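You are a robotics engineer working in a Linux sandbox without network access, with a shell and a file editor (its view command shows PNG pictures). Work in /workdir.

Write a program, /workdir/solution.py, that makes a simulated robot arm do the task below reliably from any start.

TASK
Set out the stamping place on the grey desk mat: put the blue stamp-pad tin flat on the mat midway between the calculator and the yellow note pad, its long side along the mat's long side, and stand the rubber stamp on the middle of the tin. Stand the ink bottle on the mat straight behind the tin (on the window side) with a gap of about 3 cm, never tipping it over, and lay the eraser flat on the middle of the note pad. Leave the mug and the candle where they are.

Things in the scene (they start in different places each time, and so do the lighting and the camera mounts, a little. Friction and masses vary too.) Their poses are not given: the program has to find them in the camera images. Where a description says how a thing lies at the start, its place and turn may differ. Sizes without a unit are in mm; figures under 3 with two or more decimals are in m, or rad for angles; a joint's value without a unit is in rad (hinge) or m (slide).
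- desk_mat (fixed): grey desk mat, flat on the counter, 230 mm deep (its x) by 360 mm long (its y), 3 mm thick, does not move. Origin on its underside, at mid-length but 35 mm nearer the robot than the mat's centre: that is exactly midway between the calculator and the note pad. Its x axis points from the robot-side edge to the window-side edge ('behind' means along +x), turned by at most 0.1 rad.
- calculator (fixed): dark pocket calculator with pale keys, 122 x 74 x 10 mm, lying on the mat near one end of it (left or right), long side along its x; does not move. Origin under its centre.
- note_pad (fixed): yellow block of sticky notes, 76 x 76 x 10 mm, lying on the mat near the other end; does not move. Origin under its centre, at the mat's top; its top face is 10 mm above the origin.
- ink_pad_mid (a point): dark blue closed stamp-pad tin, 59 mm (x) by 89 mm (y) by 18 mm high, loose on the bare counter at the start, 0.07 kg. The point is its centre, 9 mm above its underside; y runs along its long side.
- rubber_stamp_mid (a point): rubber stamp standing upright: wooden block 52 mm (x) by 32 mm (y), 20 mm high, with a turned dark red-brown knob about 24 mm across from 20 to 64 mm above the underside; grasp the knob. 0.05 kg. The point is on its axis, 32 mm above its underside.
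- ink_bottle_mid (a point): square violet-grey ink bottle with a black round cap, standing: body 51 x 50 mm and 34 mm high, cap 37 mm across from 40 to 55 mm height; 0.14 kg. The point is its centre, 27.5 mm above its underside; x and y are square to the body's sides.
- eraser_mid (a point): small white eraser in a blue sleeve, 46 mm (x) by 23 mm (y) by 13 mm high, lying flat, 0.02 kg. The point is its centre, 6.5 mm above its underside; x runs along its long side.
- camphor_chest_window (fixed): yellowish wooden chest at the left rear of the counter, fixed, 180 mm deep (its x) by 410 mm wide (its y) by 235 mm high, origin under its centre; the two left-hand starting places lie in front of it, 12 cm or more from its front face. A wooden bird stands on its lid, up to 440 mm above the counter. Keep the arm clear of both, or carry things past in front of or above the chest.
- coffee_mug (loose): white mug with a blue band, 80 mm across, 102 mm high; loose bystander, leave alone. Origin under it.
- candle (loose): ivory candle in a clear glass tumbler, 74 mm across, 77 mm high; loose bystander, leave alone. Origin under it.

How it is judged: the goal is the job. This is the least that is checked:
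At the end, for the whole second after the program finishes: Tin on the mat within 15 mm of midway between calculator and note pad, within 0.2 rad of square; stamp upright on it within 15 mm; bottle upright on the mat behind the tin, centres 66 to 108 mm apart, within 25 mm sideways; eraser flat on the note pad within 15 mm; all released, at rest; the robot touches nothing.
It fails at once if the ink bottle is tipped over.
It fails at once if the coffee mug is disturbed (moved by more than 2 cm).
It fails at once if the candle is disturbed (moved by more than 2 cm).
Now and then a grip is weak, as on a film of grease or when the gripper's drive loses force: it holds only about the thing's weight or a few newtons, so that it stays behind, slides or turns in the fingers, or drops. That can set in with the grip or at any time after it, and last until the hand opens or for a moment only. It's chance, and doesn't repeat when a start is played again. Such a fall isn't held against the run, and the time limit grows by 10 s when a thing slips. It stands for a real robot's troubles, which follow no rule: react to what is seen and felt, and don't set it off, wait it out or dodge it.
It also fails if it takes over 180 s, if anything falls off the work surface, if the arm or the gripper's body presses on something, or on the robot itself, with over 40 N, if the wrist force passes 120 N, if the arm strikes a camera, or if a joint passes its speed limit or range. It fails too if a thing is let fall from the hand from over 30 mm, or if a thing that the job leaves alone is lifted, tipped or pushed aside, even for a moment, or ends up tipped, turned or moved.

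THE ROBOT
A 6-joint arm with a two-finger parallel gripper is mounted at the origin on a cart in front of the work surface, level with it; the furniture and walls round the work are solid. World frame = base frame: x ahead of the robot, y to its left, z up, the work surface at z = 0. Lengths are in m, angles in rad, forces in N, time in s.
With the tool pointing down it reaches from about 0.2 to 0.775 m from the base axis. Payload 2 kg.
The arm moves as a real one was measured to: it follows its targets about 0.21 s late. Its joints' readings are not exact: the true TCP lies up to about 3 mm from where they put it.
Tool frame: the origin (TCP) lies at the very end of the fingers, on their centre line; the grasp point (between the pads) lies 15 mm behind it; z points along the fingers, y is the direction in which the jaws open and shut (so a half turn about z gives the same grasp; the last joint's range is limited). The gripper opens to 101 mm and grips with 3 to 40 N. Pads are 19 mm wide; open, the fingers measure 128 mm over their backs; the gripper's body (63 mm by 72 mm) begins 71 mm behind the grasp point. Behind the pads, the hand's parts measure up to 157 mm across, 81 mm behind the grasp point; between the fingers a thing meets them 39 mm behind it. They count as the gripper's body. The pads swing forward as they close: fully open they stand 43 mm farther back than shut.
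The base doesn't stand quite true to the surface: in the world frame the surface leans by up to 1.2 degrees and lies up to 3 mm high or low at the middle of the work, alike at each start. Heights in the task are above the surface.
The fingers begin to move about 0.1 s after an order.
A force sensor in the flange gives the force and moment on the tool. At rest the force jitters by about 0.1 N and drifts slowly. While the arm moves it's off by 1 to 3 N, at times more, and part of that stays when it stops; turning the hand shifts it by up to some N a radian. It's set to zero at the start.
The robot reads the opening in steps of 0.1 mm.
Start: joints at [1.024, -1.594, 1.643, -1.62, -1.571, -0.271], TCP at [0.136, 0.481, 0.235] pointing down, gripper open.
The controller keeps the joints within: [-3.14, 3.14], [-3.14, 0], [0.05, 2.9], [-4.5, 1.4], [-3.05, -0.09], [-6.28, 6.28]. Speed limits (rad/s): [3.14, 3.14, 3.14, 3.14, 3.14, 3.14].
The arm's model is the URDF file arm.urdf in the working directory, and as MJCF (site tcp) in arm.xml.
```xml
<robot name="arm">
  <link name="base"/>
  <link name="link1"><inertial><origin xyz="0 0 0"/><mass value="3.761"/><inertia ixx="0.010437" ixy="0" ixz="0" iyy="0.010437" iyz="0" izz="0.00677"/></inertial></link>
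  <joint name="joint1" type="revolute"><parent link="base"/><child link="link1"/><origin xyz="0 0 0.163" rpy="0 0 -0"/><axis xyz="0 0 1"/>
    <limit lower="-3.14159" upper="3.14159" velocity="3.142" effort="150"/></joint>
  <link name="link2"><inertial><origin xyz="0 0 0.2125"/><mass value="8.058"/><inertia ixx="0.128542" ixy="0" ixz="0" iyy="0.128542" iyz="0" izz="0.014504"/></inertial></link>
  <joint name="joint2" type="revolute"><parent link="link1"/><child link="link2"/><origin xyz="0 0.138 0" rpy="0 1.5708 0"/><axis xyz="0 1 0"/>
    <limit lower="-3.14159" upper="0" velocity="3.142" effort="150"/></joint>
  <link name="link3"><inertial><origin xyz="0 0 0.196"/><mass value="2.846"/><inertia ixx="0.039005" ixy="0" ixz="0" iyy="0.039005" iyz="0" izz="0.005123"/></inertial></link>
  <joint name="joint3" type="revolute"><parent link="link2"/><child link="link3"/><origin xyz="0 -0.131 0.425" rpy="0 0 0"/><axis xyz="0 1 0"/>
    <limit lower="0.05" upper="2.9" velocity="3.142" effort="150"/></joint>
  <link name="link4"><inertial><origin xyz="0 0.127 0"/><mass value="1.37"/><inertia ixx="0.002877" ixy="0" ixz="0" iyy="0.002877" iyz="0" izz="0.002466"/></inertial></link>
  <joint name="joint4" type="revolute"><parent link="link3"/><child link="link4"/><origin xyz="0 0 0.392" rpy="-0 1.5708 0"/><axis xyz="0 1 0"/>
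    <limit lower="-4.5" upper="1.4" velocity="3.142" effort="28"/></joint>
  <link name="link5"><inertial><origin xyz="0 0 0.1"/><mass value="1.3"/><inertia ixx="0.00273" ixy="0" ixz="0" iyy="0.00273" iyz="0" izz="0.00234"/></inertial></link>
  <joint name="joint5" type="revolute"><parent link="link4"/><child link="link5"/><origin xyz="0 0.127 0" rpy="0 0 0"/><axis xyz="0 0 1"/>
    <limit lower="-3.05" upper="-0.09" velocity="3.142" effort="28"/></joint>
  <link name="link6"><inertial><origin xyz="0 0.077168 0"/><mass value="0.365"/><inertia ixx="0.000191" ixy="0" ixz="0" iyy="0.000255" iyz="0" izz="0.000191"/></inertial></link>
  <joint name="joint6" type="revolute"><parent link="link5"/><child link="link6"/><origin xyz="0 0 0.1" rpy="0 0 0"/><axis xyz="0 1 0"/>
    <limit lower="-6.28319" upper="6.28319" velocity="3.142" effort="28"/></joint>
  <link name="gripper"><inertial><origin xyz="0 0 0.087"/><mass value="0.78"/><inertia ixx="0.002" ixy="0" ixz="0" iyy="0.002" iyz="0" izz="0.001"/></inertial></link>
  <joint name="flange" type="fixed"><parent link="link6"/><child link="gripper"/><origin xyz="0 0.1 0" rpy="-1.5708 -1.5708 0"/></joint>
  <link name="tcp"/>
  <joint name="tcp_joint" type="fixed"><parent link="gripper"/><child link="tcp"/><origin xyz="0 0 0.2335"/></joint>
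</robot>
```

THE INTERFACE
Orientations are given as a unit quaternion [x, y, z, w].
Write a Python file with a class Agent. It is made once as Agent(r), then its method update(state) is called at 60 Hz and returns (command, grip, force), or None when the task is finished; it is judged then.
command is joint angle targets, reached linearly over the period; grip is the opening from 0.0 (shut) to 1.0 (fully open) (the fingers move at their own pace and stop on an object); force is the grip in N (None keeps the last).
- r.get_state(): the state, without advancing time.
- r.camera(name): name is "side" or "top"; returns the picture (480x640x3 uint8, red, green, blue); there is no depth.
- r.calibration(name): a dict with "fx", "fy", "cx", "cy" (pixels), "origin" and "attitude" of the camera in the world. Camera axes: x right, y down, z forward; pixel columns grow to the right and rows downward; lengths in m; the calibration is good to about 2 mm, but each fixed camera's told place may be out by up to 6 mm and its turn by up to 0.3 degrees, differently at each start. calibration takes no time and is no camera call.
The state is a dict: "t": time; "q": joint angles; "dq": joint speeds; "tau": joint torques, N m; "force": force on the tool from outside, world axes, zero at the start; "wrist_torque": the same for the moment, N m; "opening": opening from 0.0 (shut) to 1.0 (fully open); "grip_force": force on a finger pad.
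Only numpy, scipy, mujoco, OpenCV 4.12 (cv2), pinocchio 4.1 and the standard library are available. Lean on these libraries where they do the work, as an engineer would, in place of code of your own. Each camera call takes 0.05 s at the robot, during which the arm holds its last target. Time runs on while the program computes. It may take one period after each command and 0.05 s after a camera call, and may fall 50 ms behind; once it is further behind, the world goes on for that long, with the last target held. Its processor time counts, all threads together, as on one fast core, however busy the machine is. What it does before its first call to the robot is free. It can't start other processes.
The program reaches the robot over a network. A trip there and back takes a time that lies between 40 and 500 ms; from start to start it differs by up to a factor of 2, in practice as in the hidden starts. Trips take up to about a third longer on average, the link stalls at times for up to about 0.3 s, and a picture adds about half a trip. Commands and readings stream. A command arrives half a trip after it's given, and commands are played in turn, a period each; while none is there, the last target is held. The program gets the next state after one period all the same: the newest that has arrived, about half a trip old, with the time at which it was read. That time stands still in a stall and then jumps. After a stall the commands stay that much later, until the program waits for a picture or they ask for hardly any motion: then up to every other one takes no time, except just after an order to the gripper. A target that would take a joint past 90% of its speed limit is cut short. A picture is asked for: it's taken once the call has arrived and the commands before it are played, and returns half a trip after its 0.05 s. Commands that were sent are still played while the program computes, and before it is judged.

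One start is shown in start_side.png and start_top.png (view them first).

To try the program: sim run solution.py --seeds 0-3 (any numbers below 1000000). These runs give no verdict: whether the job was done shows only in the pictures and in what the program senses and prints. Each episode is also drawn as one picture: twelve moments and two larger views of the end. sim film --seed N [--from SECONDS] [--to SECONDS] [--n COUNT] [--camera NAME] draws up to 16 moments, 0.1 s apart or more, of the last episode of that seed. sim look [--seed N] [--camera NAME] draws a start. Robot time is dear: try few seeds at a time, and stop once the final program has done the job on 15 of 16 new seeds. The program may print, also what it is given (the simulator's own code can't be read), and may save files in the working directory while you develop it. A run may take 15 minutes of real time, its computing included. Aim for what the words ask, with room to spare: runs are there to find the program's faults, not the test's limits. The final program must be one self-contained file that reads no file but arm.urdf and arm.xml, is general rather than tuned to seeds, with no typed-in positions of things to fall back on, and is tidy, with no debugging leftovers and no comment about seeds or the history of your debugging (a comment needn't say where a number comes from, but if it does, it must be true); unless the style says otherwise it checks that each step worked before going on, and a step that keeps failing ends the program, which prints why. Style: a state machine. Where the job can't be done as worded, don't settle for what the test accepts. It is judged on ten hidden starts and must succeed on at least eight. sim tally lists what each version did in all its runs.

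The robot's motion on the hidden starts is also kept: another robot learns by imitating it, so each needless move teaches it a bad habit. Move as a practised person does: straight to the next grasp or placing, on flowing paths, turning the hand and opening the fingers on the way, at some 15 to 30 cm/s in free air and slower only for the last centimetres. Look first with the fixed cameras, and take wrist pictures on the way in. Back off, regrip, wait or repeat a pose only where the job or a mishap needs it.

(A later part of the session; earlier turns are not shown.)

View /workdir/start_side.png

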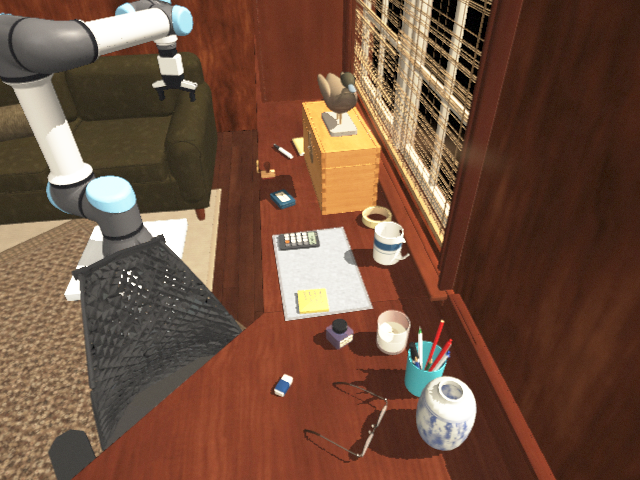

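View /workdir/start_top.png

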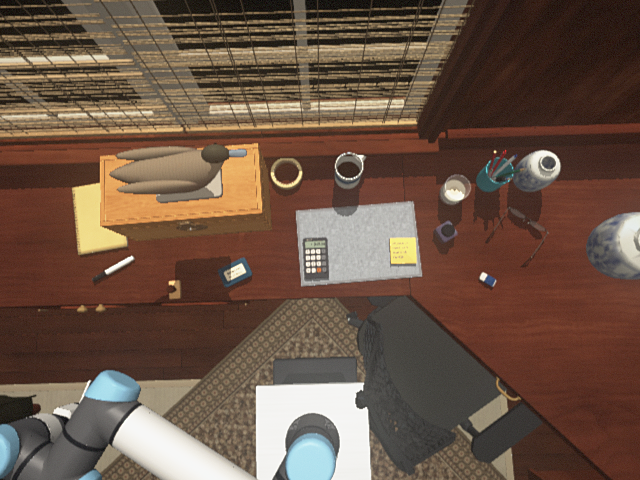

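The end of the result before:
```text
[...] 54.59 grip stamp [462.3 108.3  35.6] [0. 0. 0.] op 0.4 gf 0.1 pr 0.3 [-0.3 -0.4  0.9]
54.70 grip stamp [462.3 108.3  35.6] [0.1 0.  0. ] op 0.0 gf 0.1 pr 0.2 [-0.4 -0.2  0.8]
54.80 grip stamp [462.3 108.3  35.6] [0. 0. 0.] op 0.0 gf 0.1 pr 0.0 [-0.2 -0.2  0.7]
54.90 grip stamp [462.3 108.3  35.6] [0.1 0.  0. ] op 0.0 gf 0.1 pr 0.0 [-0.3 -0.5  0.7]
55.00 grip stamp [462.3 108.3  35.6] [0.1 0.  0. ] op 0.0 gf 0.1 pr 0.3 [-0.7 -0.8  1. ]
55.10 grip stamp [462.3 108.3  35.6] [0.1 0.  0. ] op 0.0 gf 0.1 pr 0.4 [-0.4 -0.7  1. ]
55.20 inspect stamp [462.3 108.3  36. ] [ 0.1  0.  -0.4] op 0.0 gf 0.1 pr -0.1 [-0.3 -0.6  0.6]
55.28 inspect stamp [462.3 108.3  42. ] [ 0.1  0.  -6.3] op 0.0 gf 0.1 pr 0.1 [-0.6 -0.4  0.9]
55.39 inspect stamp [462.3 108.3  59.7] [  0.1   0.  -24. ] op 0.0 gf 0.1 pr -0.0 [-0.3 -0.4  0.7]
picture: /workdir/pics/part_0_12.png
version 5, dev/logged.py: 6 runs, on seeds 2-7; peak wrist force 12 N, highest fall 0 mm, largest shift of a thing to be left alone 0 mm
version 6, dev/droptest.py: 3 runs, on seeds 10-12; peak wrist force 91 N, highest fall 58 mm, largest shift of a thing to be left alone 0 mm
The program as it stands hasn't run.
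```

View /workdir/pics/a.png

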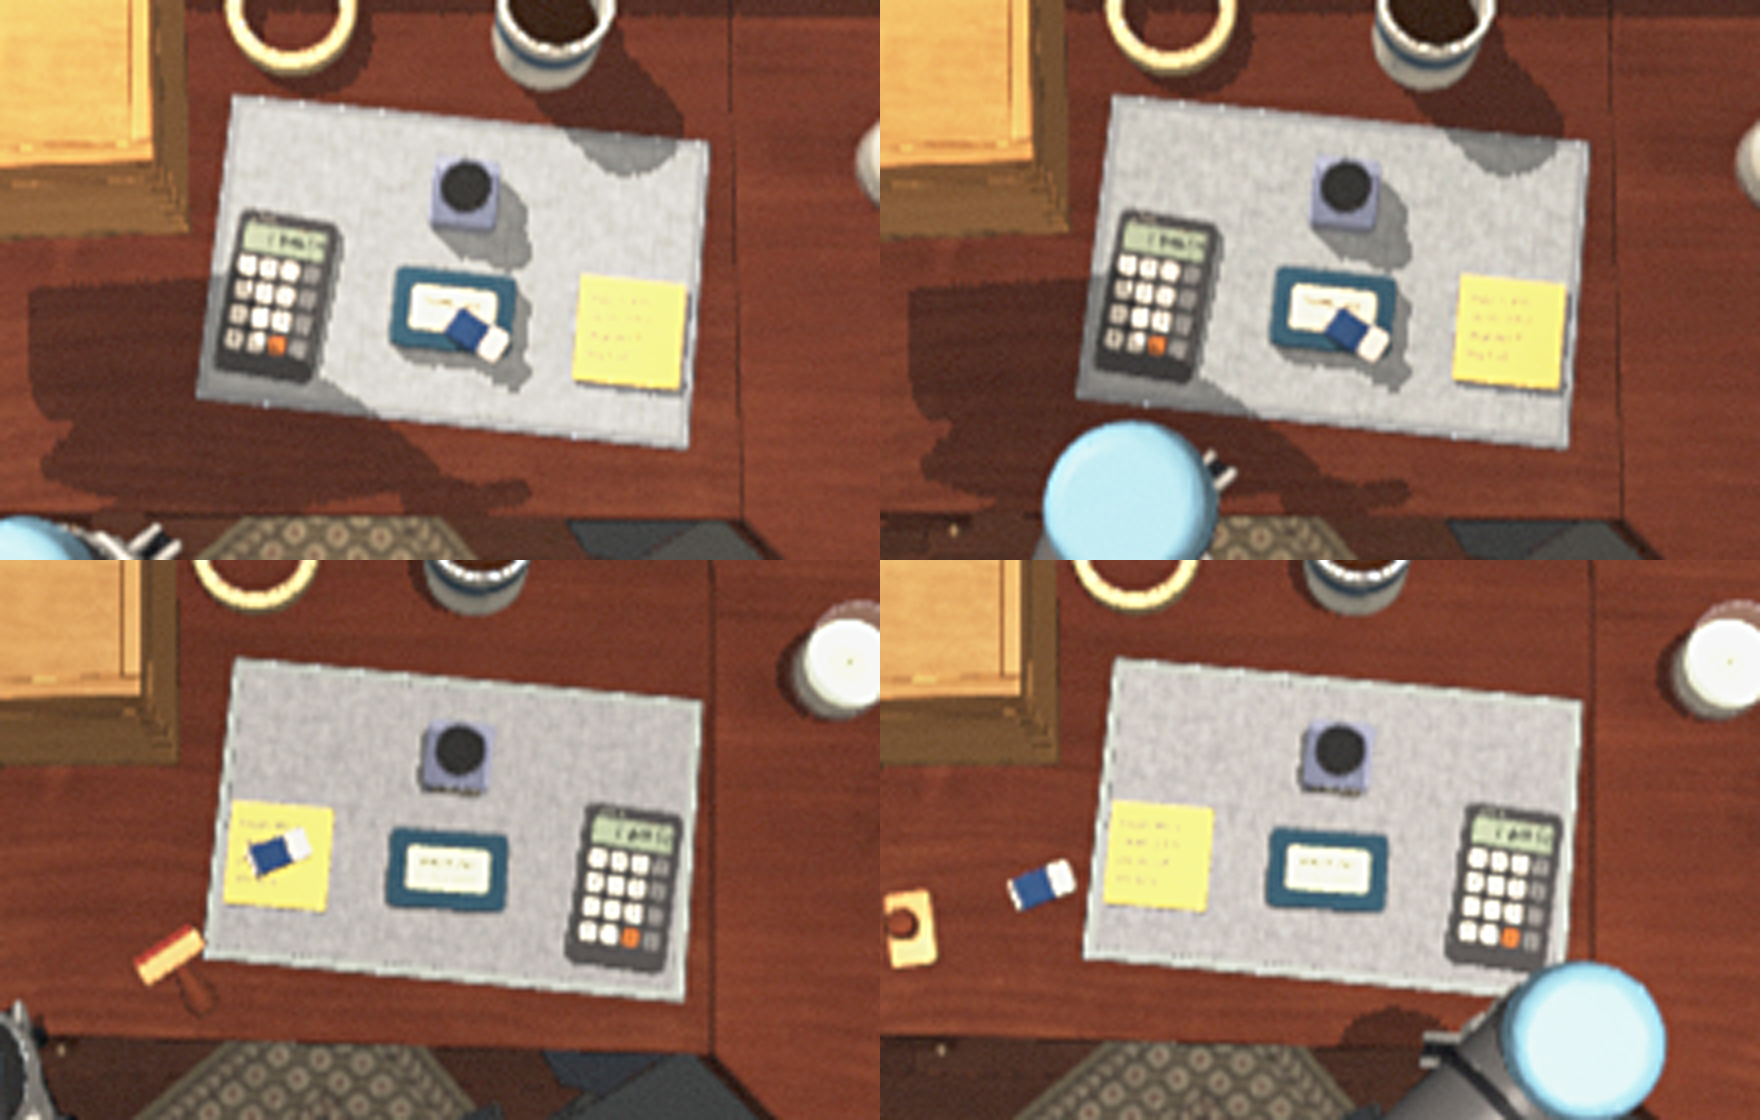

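```bash
cd /workdir; cat solution.py - > dev/pivot.py <<'X'

import pickle
FALLEN=Model(MM*np.array([64,52,32]),2*np.pi,[(box(14,52,0,32,-19),(245,205,130)),(box(5,52,0,32,-29),(175,55,45)),
   (turned((13,-12),(23,18),(23,26),(14,32))[:,::-1]+[0,0,.014],(125,52,32))],[])
class Agent(Agent):
    def go(s,p,v=.04):
        yield from s.follow(np.array([s.hand,p]),v,lambda:False)
    def find(s,xy):
        v=s.view('top',s.scene.empty); P=[]
        area=np.linalg.norm(v.GRID-xy,axis=-1)<.1
        c=next(v.candidates(MODELS['stamp'].keys[0],area))
        z=counter_height(c)
        a=v.fit(FALLEN,[np.r_[c+.02*heading(y),z,y] for y in np.arange(0,6.28,.39)]); b=v.fit(MODELS['stamp'],[np.r_[c,z,y] for y in np.arange(0,3.14,.39)])
        print('fallen',np.round(a[0],3),round(a[1],2),'upright',round(b[1],2)); return (True,a[0]) if a[1]>b[1] else (False,b[0])
    def run(s):
        yield from s.survey(); pics=[]; p=s.scene.seen['stamp']; lying=False
        for off in (.024,.032,.037):
            if not lying:
                q=p+s.scene.alignment.shift(p); a=q[3]+np.pi/2; d=heading(a); d*=np.sign(d@(np.array([.45,-.48])-q[:2])); j=s.hand[3]+wrap(a-s.hand[3],np.pi); s.opening=0
                for w in (np.r_[q[:2]-.04*d,.12,j],np.r_[q[:2]-.04*d,.042,j],np.r_[q[:2]+.03*d,.042,j],np.r_[q[:2]+.02*d,.12,j],np.r_[.33,-.25,.14,j]): yield from s.go(w,.02)
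                yield from s.pause(.3); lying,p=s.find(p[:2])
                if not lying: continue
            q=p+s.scene.alignment.shift(p); g=q[:2]+off*heading(q[3]); j=s.hand[3]+wrap(q[3]+np.pi/2-s.hand[3],np.pi); s.opening=.045
            yield from s.go(np.r_[g,.1,j]); yield from s.go(np.r_[g,q[2]+.001,j]); yield from s.pause(.4); s.opening=0; s.force=3.; yield from s.pause(1)
            print(off,'grip',s.felt_opening(),s.reading['grip_force']); pics.append((g,s.view('side').picture))
            for z in (.03,.07):
                yield from s.go(np.r_[g,z,j],.02); yield from s.pause(.6); print(s.felt_opening(),s.reading['grip_force']); pics.append((g,s.view('side').picture))
            yield from s.go(np.r_[g,q[2]+.042,j],.02); yield from s.pause(.5); s.opening=.05; yield from s.pause(.6); pics.append((g,s.view('side').picture))
            yield from s.go(np.r_[g,.12,j]); yield from s.go(np.r_[.33,-.25,.14,j]); yield from s.pause(.3); lying,p=s.find(g)
        T=[cv2.resize(cv2.getRectSubPix(i,(110,110),tuple(s.cameras['side'].project(np.r_[g,.04])))[...,::-1],None,fx=4,fy=4,interpolation=cv2.INTER_CUBIC) for g,i in pics]
        cv2.imwrite('/workdir/pics/a.png',np.vstack([np.hstack(T[i:i+4]) for i in range(0,len(T),4)]))
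X
sim run dev/pivot.py --seeds 2
```

View /workdir/pics/a.png

```text
seed 2: ran (53.03 s, 0.46 s of it while the program computed)
  peaks (forces smoothed over 0.04 s; joint_speed as a share of its limit): {'wrist_N': 1.12, 'joint_speed': 0.39}
  printed:
    fallen [ 4.480e-01 -4.870e-01 -4.000e-03  4.552e+00] 0.69 upright 0.67
    0.024 grip -0.0 0.0
    -0.0 0.0
    -0.0 0.0
    fallen [ 4.480e-01 -4.870e-01 -4.000e-03  4.551e+00] 0.69 upright 0.67
    0.032 grip -0.0 0.0
    -0.0 0.0
    -0.0 0.0
    fallen [ 4.480e-01 -4.870e-01 -4.000e-03  4.551e+00] 0.69 upright 0.67
    0.037 grip -0.0 0.0
    -0.0 0.0
    -0.0 0.0
    fallen [ 4.480e-01 -4.870e-01 -4.000e-03  4.551e+00] 0.69 upright 0.67
seed 2 drawn, picture: /workdir/pics/film_27_2.png
1 run
```

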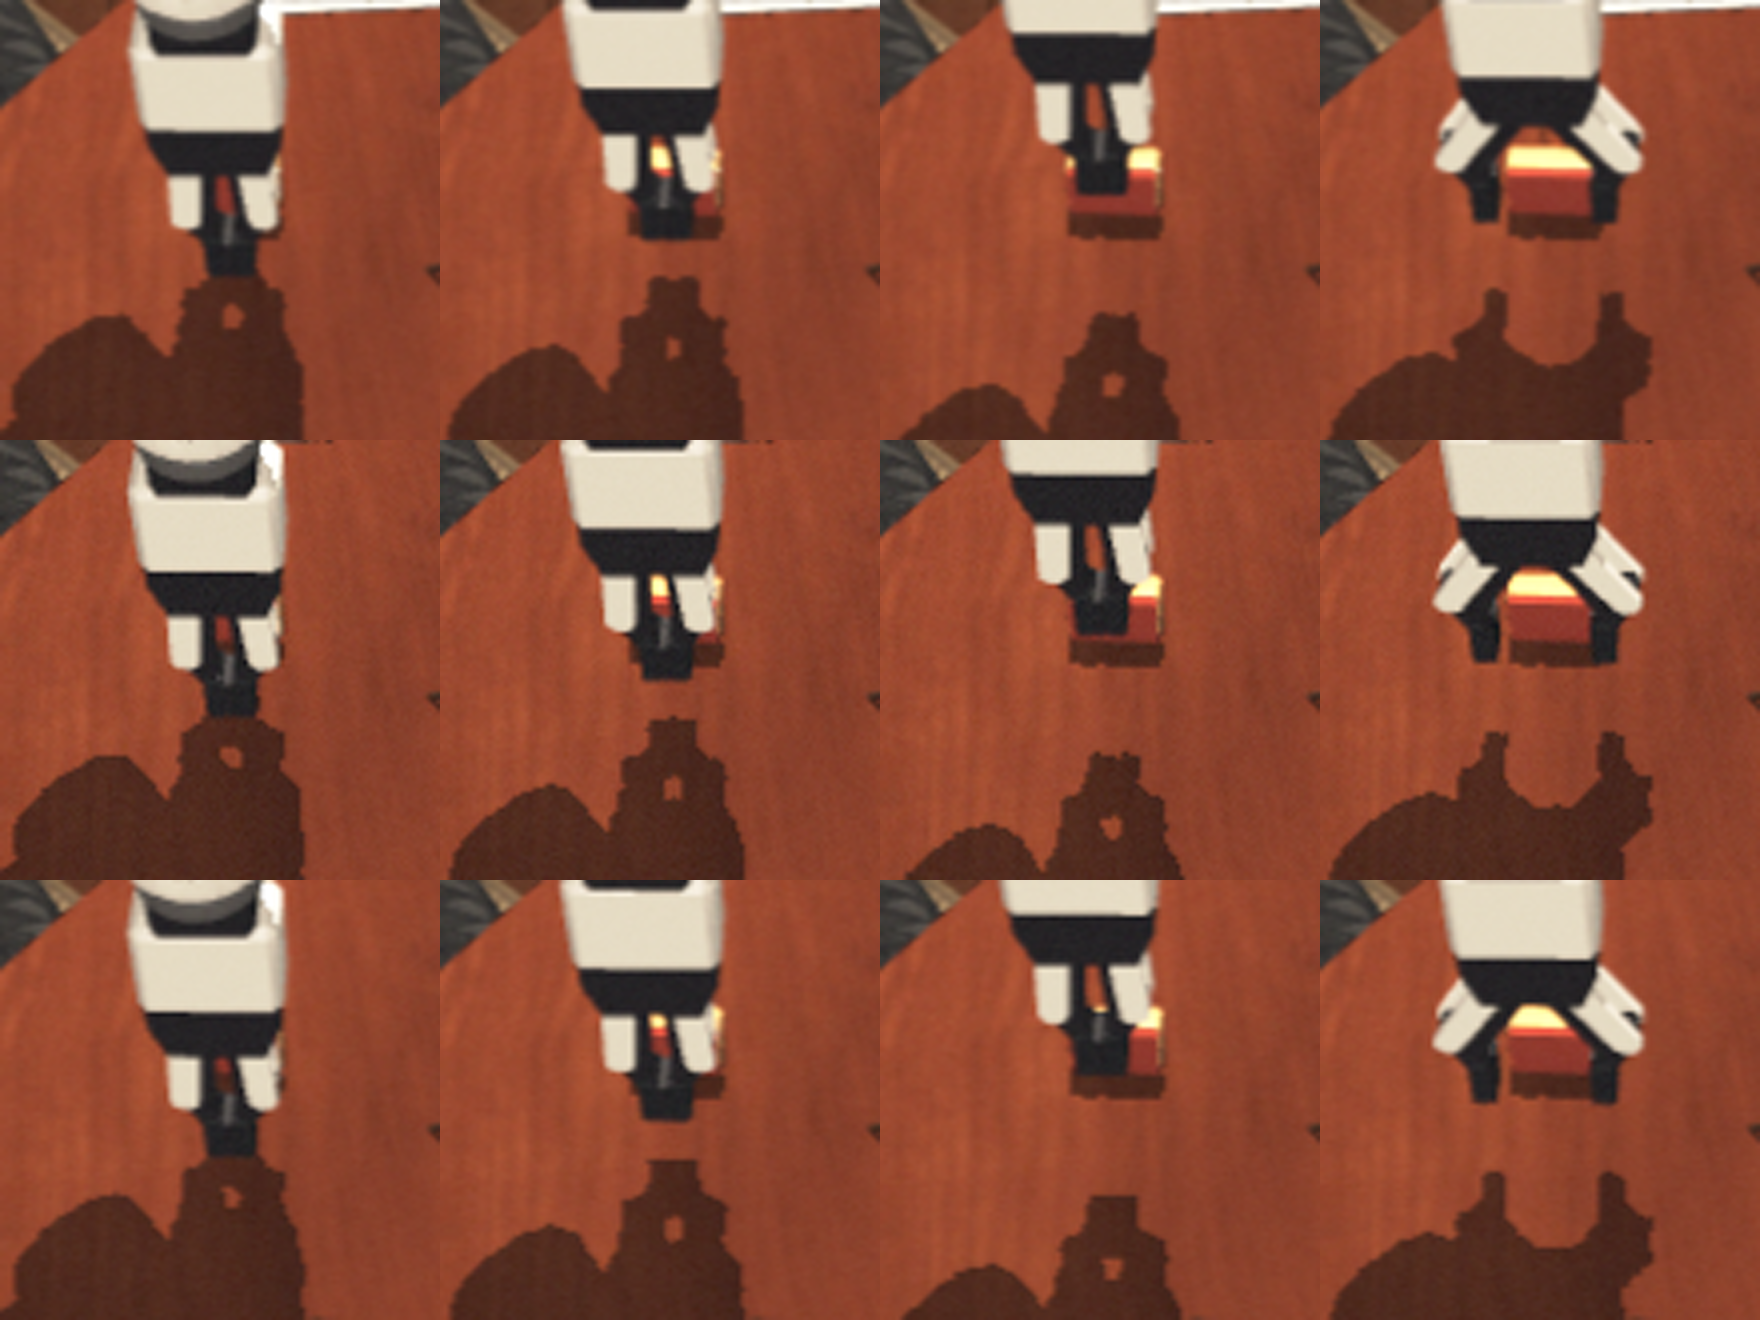

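```bash
cd /workdir; python - <<'E'
s=open('dev/pivot.py').read()
a="a=v.fit(FALLEN,[np.r_[c+.02*heading(y),z,y] for y in np.arange(0,6.28,.39)]);"
b="""d=v.camera.origin[:2]-c; y0=np.arctan2(d[1],d[0]); r=[v.fit(Model(FALLEN.size,np.pi,FALLEN.parts[::k],[]),[np.r_[c+.02*heading(y),z,y] for y in y0+(k<0)*np.pi+np.linspace(-1.4,1.4,8)]) for k in (1,-1)]
        print([x[1] for x in r]); pickle.dump((v.picture,v.empty,s.robot.calibration('top'),c),open('/workdir/data/fallen_%d.pkl'%s.reading['t'],'wb'))
        a=max(r,key=lambda x:x[1]);"""
s=s.replace(a,b).replace("[(box(14,52,0,32,-19),(245,205,130)),(box(5,52,0,32,-29),(175,55,45)),","[(box(5,52,0,32,-29),(175,55,45)),(box(14,52,0,32,-19),(245,205,130)),")
open('dev/pivot.py','w').write(s)
E
sim run dev/pivot.py --seeds 2
```

View /workdir/pics/a.png

```text
seed 2: ran (58.63 s, 0.42 s of it while the program computed)
  peaks (forces smoothed over 0.04 s; joint_speed as a share of its limit): {'wrist_N': 3.94, 'joint_speed': 0.49}
  printed:
    [np.float64(0.8645463657411291), np.float64(0.7858310143489916)]
    fallen [ 0.454 -0.451 -0.004  1.401] 0.86 upright 0.67
    0.024 grip 0.022985515873015873 3.105656409788935
    -0.0 0.0
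    -0.0 0.0
    [np.float64(0.8599586954172517), np.float64(0.7879837999184107)]
    fallen [ 0.457 -0.451 -0.004  1.327] 0.86 upright 0.67
    0.032 grip 0.02254063492063492 3.3786562172872436
    0.022244047619047618 2.7652143220893777
    0.021799166666666668 2.665820682368576
    [np.float64(0.6292784112031353), np.float64(0.48298579576809086)]
    fallen [ 0.471 -0.412 -0.004  1.212] 0.63 upright 0.9
    [np.float64(0.8271906098206644), np.float64(0.9040842539337384)]
    fallen [ 4.370e-01 -4.870e-01 -4.000e-03  4.238e+00] 0.9 upright 0.61
    0.037 grip 0.0 0.22720257711571712
    -0.0 0.0
    -0.0 0.0
    [np.float64(0.8156597126439395), np.float64(0.9025022196429873)]
    fallen [ 4.390e-01 -4.870e-01 -4.000e-03  4.306e+00] 0.9 upright 0.6
seed 2 drawn, picture: /workdir/pics/film_28_2.png
1 run
```

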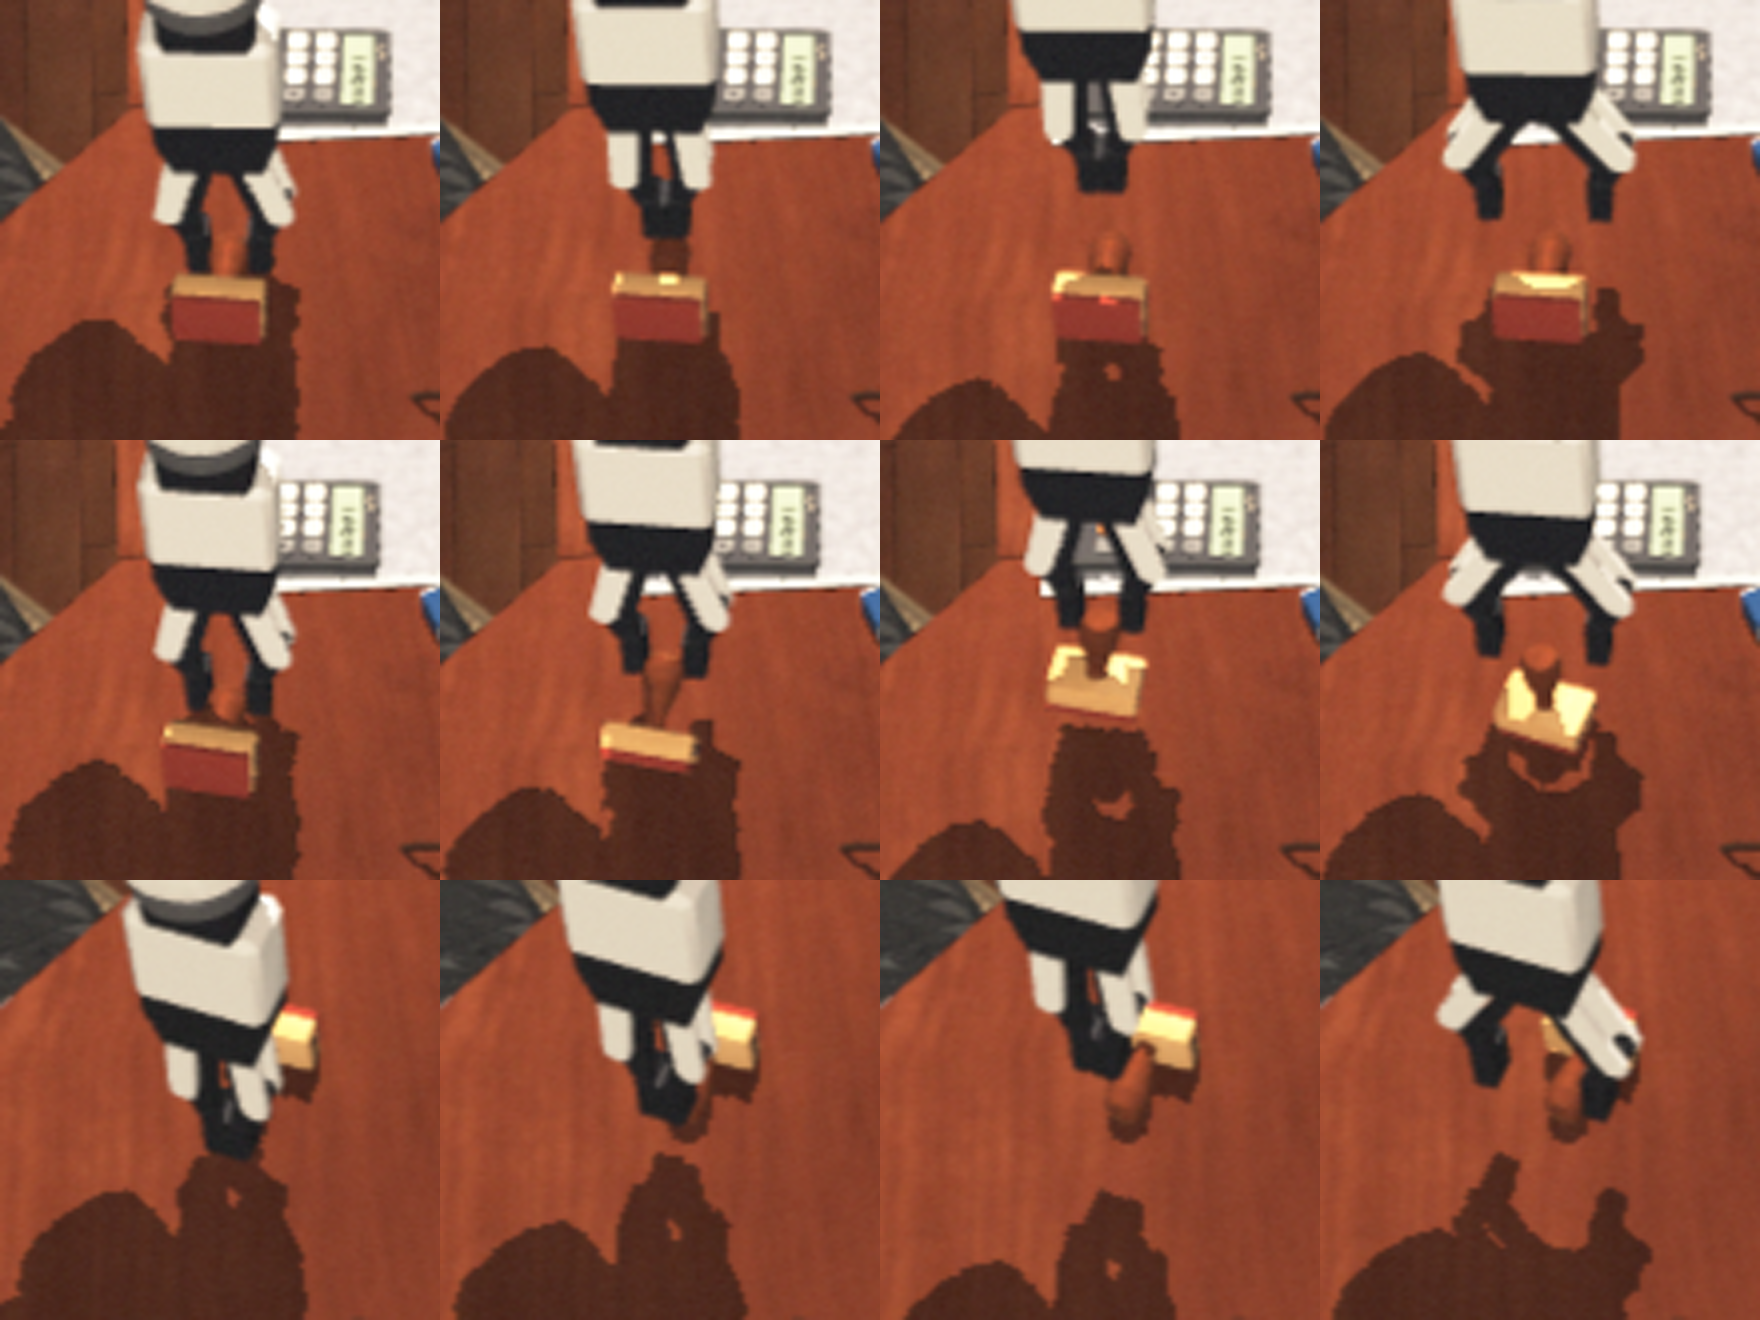

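```bash
cd /workdir; cp solution.py dev/before_recovery.py; PYTHONPATH=dev python - <<'E'
from edlib import *
e=Ed()
e.rep('import dataclass\n','import dataclass, replace\n')
e.rep('''through the first part
''','''through the first part
    in_a_row: bool = False  # the parts lie along x, so their order depends on the viewpoint

    def paint_order(self, pose, eye):
        backwards = self.in_a_row and (eye[:2] - pose[:2]) @ heading(pose[3]) < 0
        return range(len(self.parts))[::-1 if backwards else 1]
''')
e.rep('''    "mug": Model''','''    "fallen stamp": Model(MM * np.array([102, 52, 32]), 2 * np.pi,     # centred on its block
                          [(box(5, 52, 0, 32, -10), (175, 55, 45)),
                           (box(14, 52, 0, 32), (245, 205, 130)),
                           (turned((13, 7), (23, 37), (23, 45), (14, 51))[:, ::-1] + [0, 0, 0.014],
                            (125, 52, 32))],
                          [], in_a_row=True),
    "mug": Model''')
e.between('        shares, free = [], 1.0','    def mismatch','''        shares, free = np.zeros((len(self.seen), len(self.model.parts))), 1.0
        for part in reversed(self.model.paint_order(pose, self.camera.origin)):
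            corners = self.camera.project(transform(self.model.parts[part][0], pose))
            shares[:, part] = free * coverage(corners, self.pixels)
            free = free - shares[:, part]
        free += self.model.clearness * shares[:, 0]
        return shares, free[:, None] * self.ground

''')
e.rep('''        self.tracks = {} ''','''        self.stamp_fallen = False
        self.tracks = {} ''')
e.rep('''    def pose(self, name):''','''    def kind(self, name):
        return "fallen stamp" if name == "stamp" and self.stamp_fallen else name

    def pose(self, name):''')
e.rep('{name: MODELS[name].obstacle(pose) for','{name: MODELS[self.kind(name)].obstacle(pose) for')
e.rep('''[MODELS["stamp"].points(self.seen["stamp"])]''','''[MODELS[self.kind(other)].points(self.seen[other])
                        for other in self.ORDER if other != name]''')
e.between('    def locate','    def expect','''    def locate(self, view, name):
        """Find a thing in the top view; False if it is nowhere to be seen."""
        kinds = [name, "fallen stamp"] if name == "stamp" and name in self.seen else [name]
        neighbours = self.neighbours(name)
        best_score, best_pose, best_kind = View.FAIR_SCORE, None, None
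        for xy in self.places(view, name):
            place = np.r_[xy, self.support(name, xy)]
            for kind in kinds:
                yaws = np.arange(0, MODELS[kind].period or 0.1, np.pi / 8)
                guesses = [np.r_[place, yaw] for yaw in yaws]
                pose, score = view.fit(MODELS[kind], guesses, 4, *neighbours)
                if score > best_score:
                    best_score, best_pose, best_kind = score, pose, kind
            if best_score > View.GOOD_SCORE:
                break
        if best_pose is None:
            return False
        best_pose[2] = self.support(name, best_pose[:2])
        self.seen[name], self.tracks[name] = best_pose, [best_pose[:2]]
        if name == "stamp":
            self.stamp_fallen = best_kind != name
        return True

''')
e.rep('and not askew','and not askew and self.kind(name) == name')
e.rep('''None on a round part
''','''None on a round part
    offset: float = 0.0     # of the grasp along the thing's x
''')
e.rep('''        return np.r_[pose[:2], pose[2] + self.tip_height - pad_retreat(self.width), jaws]''','''        return np.r_[pose[:2] + self.offset * heading(pose[3]),
                     pose[2] + self.tip_height - pad_retreat(self.width), jaws]''')
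e.rep('''18.0, None)],
''','''18.0, None)],
    "fallen stamp": [Hold(0.022, height, 5.0, np.pi / 2, 0.044) for height in (0.002, 0.005)],
''')
e.rep('enumerate(HOLDS[name])','enumerate(HOLDS[scene.kind(name)])')
e.rep('''CARRY_HEIGHT = 0.045
''','''CARRY_HEIGHT = 0.045
FREE_SPEED, CARRY_SPEED = 0.28, 0.22
''')
e.rep('def pace(path, landing_speed):','def pace(path, landing_speed, top_speed=FREE_SPEED):')
e.rep('top_speed, acceleration, metres_per_radian, step = 0.28, 0.9','acceleration, metres_per_radian, step = 0.9')
e.rep('''def path_length(path):''','''def level_spot(scene, transfer, route, points, hand):
    """The nearest hand pose under a route at which the held thing would stand level."""
    obstacles = scene.obstacles(without=transfer.name)
    for pose in sorted(route[::5], key=lambda pose: np.linalg.norm((pose - hand)[:2])):
        spot = transfer.hold.hand(np.r_[pose[:2], scene.support(transfer.name, pose[:2]), 0], pose[3])
        around = transform(turned((50, 0)), spot)[::2, :2]
        level = np.ptp([scene.support(transfer.name, xy) for xy in around]) < 0.004
        if level and clearance(points, spot + [0, 0, 0.005, 0], obstacles) > MM:
            return spot
    return transfer.pick


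def path_length(path):''')
e.s=e.s[:e.s.index('class State(Enum)')]+'''class State(Enum):
    SURVEY = auto()     # find everything with both cameras
    CHOOSE = auto()     # pick the next thing and its grasp
    REACH = auto()
    GRIP = auto()       # meanwhile, look at what was set down before
    CARRY = auto()
    SET_DOWN = auto()
    RELEASE = auto()
    INSPECT = auto()    # draw back out of the camera's way and look at everything
    STAND_UP = auto()   # lift a fallen stamp by its knob so that it swings upright
    LOWER = auto()      # put down by feel a thing that is not held as it should be
    RECOVER = auto()    # get the fingers open and clear after a mishap
    DONE = auto()


class Agent:
    """Each state is a generator that yields once per period and returns the next state."""
    MAX_ATTEMPTS = 6    # for each thing
    TOUCH_FORCE, FIRM_FORCE, KNOCK_FORCE = 2.0, 6.0, 12.0

    def __init__(self, robot):
        self.arm = Arm()
        self.robot = robot
        self.cameras = {name: Camera(robot.calibration(name)) for name in ("top", "side")}
        self.reading = robot.get_state()
        self.joints = np.array(self.reading["q"])
        self.hand = self.arm.hand(self.joints)
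        self.opening, self.force = FULL_OPENING, None
        self.scene = self.transfer = None
        self.refuge = None          # hand pose that LOWER makes for
        self.free_force = 0.0       # upward force read with the hand in free air
        self.attempts = dict.fromkeys(Scene.ORDER, 0)
        self.unchecked = {}         # things set down but not yet seen there, with the hand's pose
        self.machine = self.run()

    def update(self, state):
        self.reading = state
        try:
            next(self.machine)
        except StopIteration:
            return None
        return self.joints, self.opening / FULL_OPENING, self.force

    def run(self):
        handlers = {State.SURVEY: self.survey, State.CHOOSE: self.choose, State.REACH: self.reach,
                    State.GRIP: self.grip, State.CARRY: self.carry, State.SET_DOWN: self.set_down,
                    State.RELEASE: self.release, State.INSPECT: self.inspect,
                    State.STAND_UP: self.stand_up, State.LOWER: self.lower,
                    State.RECOVER: self.recover}
        state = State.SURVEY
        try:
            while state is not State.DONE:
                state = yield from handlers[state]()
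            print("Done: tin, bottle, eraser and stamp were all seen in place.")
        except JobFailed as reason:
            print(f"Stopped in {state.name}: {reason}.")

    # ---- states

    def survey(self):
        self.scene = Scene(self.view("top"), self.view("side"))
        yield
        return State.CHOOSE

    def choose(self):
        waiting = [name for name in Scene.ORDER if not self.scene.in_place(name)]
        if not waiting:
            return State.INSPECT
        yield
        for name in [name for name in waiting if name != "stamp"] or waiting:
            self.transfer = plan_transfer(self.scene, name, self.hand[3])
            if self.transfer:
                self.count_attempt()
                return State.REACH
        raise JobFailed(f"there is no room for the fingers round the {waiting[0]}")

    def reach(self):
        transfer, obstacles = self.transfer, self.scene.obstacles()
        tips = self.hand[2] + pad_retreat(min(self.opening, transfer.opening))
        rise = max([0.0] + [solid.top + 0.008 - tips for solid in obstacles
                            if solid.outline_distance(self.hand) < 0])
        route = plan_route(self.hand, transfer.pick, rise, transfer.lift,
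                           hand_points(transfer.opening), obstacles)
        if not (yield from self.follow(pace(route, 0.04), self.knocked, transfer.opening, rise)):
            self.report(f"the hand met something on its way to the {transfer.name}")
            return State.RECOVER
        yield from self.pause(0.05)
        return State.GRIP

    def grip(self):
        name, hold = self.transfer.name, self.transfer.hold
        self.opening, self.force = 0.0, hold.force
        yield from self.pause(0.1)
        if self.unchecked:
            self.look_for(list(self.unchecked))
        closed = yield from self.wait_for(lambda: self.felt_opening() < hold.width + 0.004, 1.5)
        firm = yield from self.wait_for(lambda: not self.weak(), 0.25)
        if not closed or not self.holding():
            self.report(f"the fingers did not close on the {name} as they should")
            return State.RECOVER
        if not firm:
            self.report(f"the grip on the {name} is weak")
            yield from self.let_go()
            self.count_attempt()
            return State.GRIP
        if self.scene.kind(name) == "fallen stamp":
            return State.STAND_UP
        if name == "stamp" and not self.scene.in_place("tin"):
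            self.report("the tin is not ready for the stamp")
            return State.RECOVER
        return State.CARRY

    def carry(self):
        transfer, scene = self.transfer, self.scene
        pose, size = scene.pose(transfer.name), MODELS[transfer.name].size
        in_hand = np.r_[0, 0, (pose - transfer.pick)[2:]]
        underside = size * list(product((-0.5, 0, 0.5), (-0.5, 0, 0.5), [0]))
        points = np.vstack([hand_points(transfer.hold.width), transform(underside, in_hand)])
        route = plan_route(self.hand, transfer.place(scene), transfer.lift, 0.015, points,
                           scene.obstacles(without=transfer.name), CARRY_HEIGHT - in_hand[2])
        if (yield from self.follow(pace(route, 0.015, CARRY_SPEED), self.in_trouble)):
            return State.SET_DOWN
        self.report(f"the {transfer.name} {'met something' if self.knocked() else 'is slipping'}")
        yield from self.stop_descent()
        self.refuge = level_spot(scene, transfer, route, points, self.hand)
        return State.LOWER

    def set_down(self):
        """Feel for the support, creeping on down if the arm has settled without meeting it."""
        lowest = self.hand[2] - 0.002
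        for _ in range(2 * RATE):
            if not self.holding():
                self.report(f"the {self.transfer.name} slipped")
                return State.RECOVER
            if self.pressed() > self.TOUCH_FORCE or self.hand[2] < lowest:
                break
            if self.felt_hand()[2] - self.hand[2] < 2.5 * MM:
                self.command(self.hand - [0, 0, 0.002 / RATE, 0])
            yield
        return State.RELEASE

    def release(self):
        yield from self.let_go()
        self.scene.expect(self.transfer.name, self.hand[:2], self.transfer.turn)
        self.unchecked[self.transfer.name] = self.hand
        return State.CHOOSE

    def inspect(self):
        rise = self.transfer.lift
        for gap in (0.11, 0.16, 0.21):
            route = plan_route(self.hand, self.lookout(gap), rise, 0.0,
                               hand_points(self.opening), self.scene.obstacles())
            if not (yield from self.follow(pace(route, FREE_SPEED), self.knocked)):
                raise JobFailed("the hand met something while drawing back")
            yield from self.pause(0.1)
            missing = self.look_for(Scene.ORDER[::-1])
            if not missing:
                return State.DONE if all(map(self.scene.in_place, Scene.ORDER)) else State.CHOOSE
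            rise = 0.0
        raise JobFailed(f"the {missing[0]} is nowhere to be seen right way up")

    def stand_up(self):
        lying = self.scene.pose("stamp")
        hanging = replace(self.transfer.hold, tip_height=0.042, offset=0.015)
        self.refuge = hanging.hand(lying, self.hand[3])
        route = np.array([self.hand, self.refuge + [0, 0, 0.02, 0]])
        yield from self.follow(pace(route, 0.02, 0.06), lambda: not self.holding())
        return State.LOWER

    def lower(self):
        above = np.r_[self.refuge[:2], max(self.hand[2], self.refuge[2]), self.refuge[3]]
        if self.holding() and np.linalg.norm((above - self.hand)[:2]) > 0.003:
            yield from self.follow(pace(np.array([self.hand, above]), 0.05, 0.1),
                                   lambda: not self.holding())
        while self.holding() and self.hand[2] > self.refuge[2] and self.pressed() < self.FIRM_FORCE:
            self.command(self.hand - [0, 0, 0.015 / RATE, 0])
            yield
        yield from self.wait_for(lambda: self.felt_hand()[2] < self.hand[2] + MM
                                 or self.pressed() > self.FIRM_FORCE or not self.holding(), 1.0)
        return State.RECOVER

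    def recover(self):
        transfer, felt, held = self.transfer, self.felt_hand(), self.holding()
        self.opening = max(self.opening, min(self.felt_opening() + 0.01, FULL_OPENING))
        yield from self.stop_descent(0.0 if held else 0.01)
        yield from self.let_go()
        yield from self.wait_for(lambda: not self.knocked(), 1.0)
        self.scene.expect(transfer.name, felt[:2], felt[3] - transfer.pick[3])
        return State.INSPECT

    def count_attempt(self):
        name = self.transfer.name
        self.attempts[name] += 1
        if self.attempts[name] > self.MAX_ATTEMPTS:
            raise JobFailed(f"the {name} is not in place after {self.MAX_ATTEMPTS} attempts")

    def report(self, mishap):
        print(f"At {self.reading['t']:.1f} s {mishap}.")

'''+e.s[e.s.index('    # ---- sensing'):]
e.between('    def gripped','    # ---- moving','''    def holding(self):
        """Whether something keeps the fingers apart that were told to shut."""
        opening = self.felt_opening()
        return (opening > self.transfer.hold.width - 0.004
                or opening > 0.008 and self.reading["grip_force"] > 1.0)

    def weak(self):
        return self.reading["grip_force"] < 0.55 * self.transfer.hold.force

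    def in_trouble(self):
        return self.weak() or self.knocked() or not self.holding()

''')
e.between('    def follow','    def pause','''    def follow(self, poses, stop, opening=None, rise=0.0):
        """Move through poses, setting the opening after the rise; False if stop cut it short."""
        for pose, command in zip(poses, anticipate(poses)):
            under_way = np.linalg.norm((self.felt_hand() - poses[0])[:3]) > 0.002
            if under_way and stop():
                return False
            if opening is not None and np.linalg.norm((pose - poses[0])[:3]) >= rise:
                self.opening = opening
            self.free_force += np.clip(0.1 * self.pressed(), -0.1, 0.1)
            self.command(command)
            yield
        return True

    def stop_descent(self, margin=0.0):
        """Quickly take back the downward commands that the lagging arm has not yet followed."""
        height = self.felt_hand()[2] + margin
        while self.hand[2] < height:
            self.command(np.r_[self.hand[:2], min(self.hand[2] + 0.008, height), self.hand[3]])
            yield

    def let_go(self):
        width = self.transfer.hold.width
        self.opening = max(self.opening, width + 2 * RELEASE_PLAY)
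        if not (yield from self.wait_for(lambda: self.felt_opening() > width + 0.003
                                         and self.reading["grip_force"] < 1.0, 2.5)):
            raise JobFailed(f"the fingers do not let go of the {self.transfer.name}")

''')
e.save()
E
python dev/replay.py 774633 536681 899156 133440 716051 229443 12074 846457 57455 828425
python - <<'E'
import pickle,glob,numpy as np
for f in glob.glob('data/run_*.pkl'):
    log=pickle.load(open(f,'rb'))[0]
    print(f,[(n,round(min(g[8:]),1)) for n in ('tin','bottle','eraser','stamp') if (g:=[l[0]['grip_force'] for l in log if l[1]=='carry' and l[2]==n])], round(max(l[6] for l in log if l[1]=='reach'),1))
E
```

```text
774633 stamp [72, -16] [4.  0.6] eraser [69] [-0.1 -3.2] bottle [81] [ 1.  -2.8] tin [80] [ 1.6 -0.6]
536681 stamp [77, -3] [1.3 0.4] eraser [68] [ 1.  -1.3] bottle [83] [-0.2 -1.1] tin [81] [ 0.4 -0.8]
899156 stamp [74, 5] [2.4 1.8] eraser [71] [-0.   1.8] bottle [84] [ 2.7 -1.2] tin [74] [2.2 1.1]
133440 stamp [74, -24] [ 0.9 -2.5] eraser [72] [-0.4 -0.6] bottle [88] [ 1.1 -0.9] tin [79] [ 1.6 -1.8]
716051 stamp [69, -10] [-1.2 -7. ] eraser [72] [ 1.7 -0.6] bottle [89] [-3.7 -7. ] tin [83] [ 0.1 -5.3]
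229443 stamp [81, -8] [-1.1 -0.2] eraser [73] [ 2.  -1.5] bottle [83] [-0.4 -0.1] tin [83] [ 0.9 -0.2]
12074 stamp [60, -18, 60, -18, -1692, -1095, -5848, -3489, -2882, -1836, -8796, -5545, -6, -175, 60, -18, -6434, -4532, -68, -32, -2031, -1242] [ 2.  -2.6] eraser [64, 64, 64, -36, -85, -16, -23, 4] [-0.6 -1.7] bottle [67] [ 1.  -3.4] tin [75] [ 1.8 -1.8]
846457 stamp [65, -31] [ 1.6 -1.4] eraser [69] [ 1.1 -2.3] bottle [90] [-0.2  0.8] tin [87] [ 1.5 -0.4]
57455 stamp [-120, -77, 88, 59] [-159.8 -347.1] eraser [-1075, 81] [ -6.1 114.3] bottle [65] [ 0.9 -0.7] tin [66] [ 0.6 -0.8]
828425 stamp [-406, -442, 64, 92] [-70.2 204.2] eraser [77] [ 0.8 -0. ] bottle [82] [-0.9  3.1] tin [87] [0.4 3.2]
data/run_12074.pkl [('tin', 16.3), ('bottle', 23.1), ('eraser', 11.4), ('stamp', 15.3)] 1.5
data/run_229443.pkl [('tin', 17.3), ('bottle', 21.9), ('eraser', 10.6), ('stamp', 15.3)] 2.0
data/run_852930.pkl [('tin', 0.0)] 1.7
data/run_536681.pkl [('tin', 17.0), ('bottle', 22.8), ('eraser', 10.1), ('stamp', 15.4)] 1.7
data/run_774633.pkl [('tin', 16.7), ('bottle', 21.9), ('eraser', 10.3), ('stamp', 15.4)] 2.3
data/run_828425.pkl [('tin', 0.0), ('bottle', 0.0), ('eraser', 0.0), ('stamp', 0.0)] 1.6
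data/run_57455.pkl [('tin', 0.0), ('bottle', 0.0), ('eraser', 0.0)] 1.5
data/run_846457.pkl [('tin', 16.6), ('bottle', 22.8), ('eraser', 10.6), ('stamp', 15.0)] 1.9
data/run_899156.pkl [('tin', 15.9), ('bottle', 23.1), ('eraser', 11.0), ('stamp', 15.4)] 1.4
data/run_133440.pkl [('tin', 16.9), ('bottle', 23.3), ('eraser', 10.4), ('stamp', 15.0)] 2.0
data/run_716051.pkl [('tin', 17.0), ('bottle', 23.1), ('eraser', 10.6), ('stamp', 15.3)] 1.8
```

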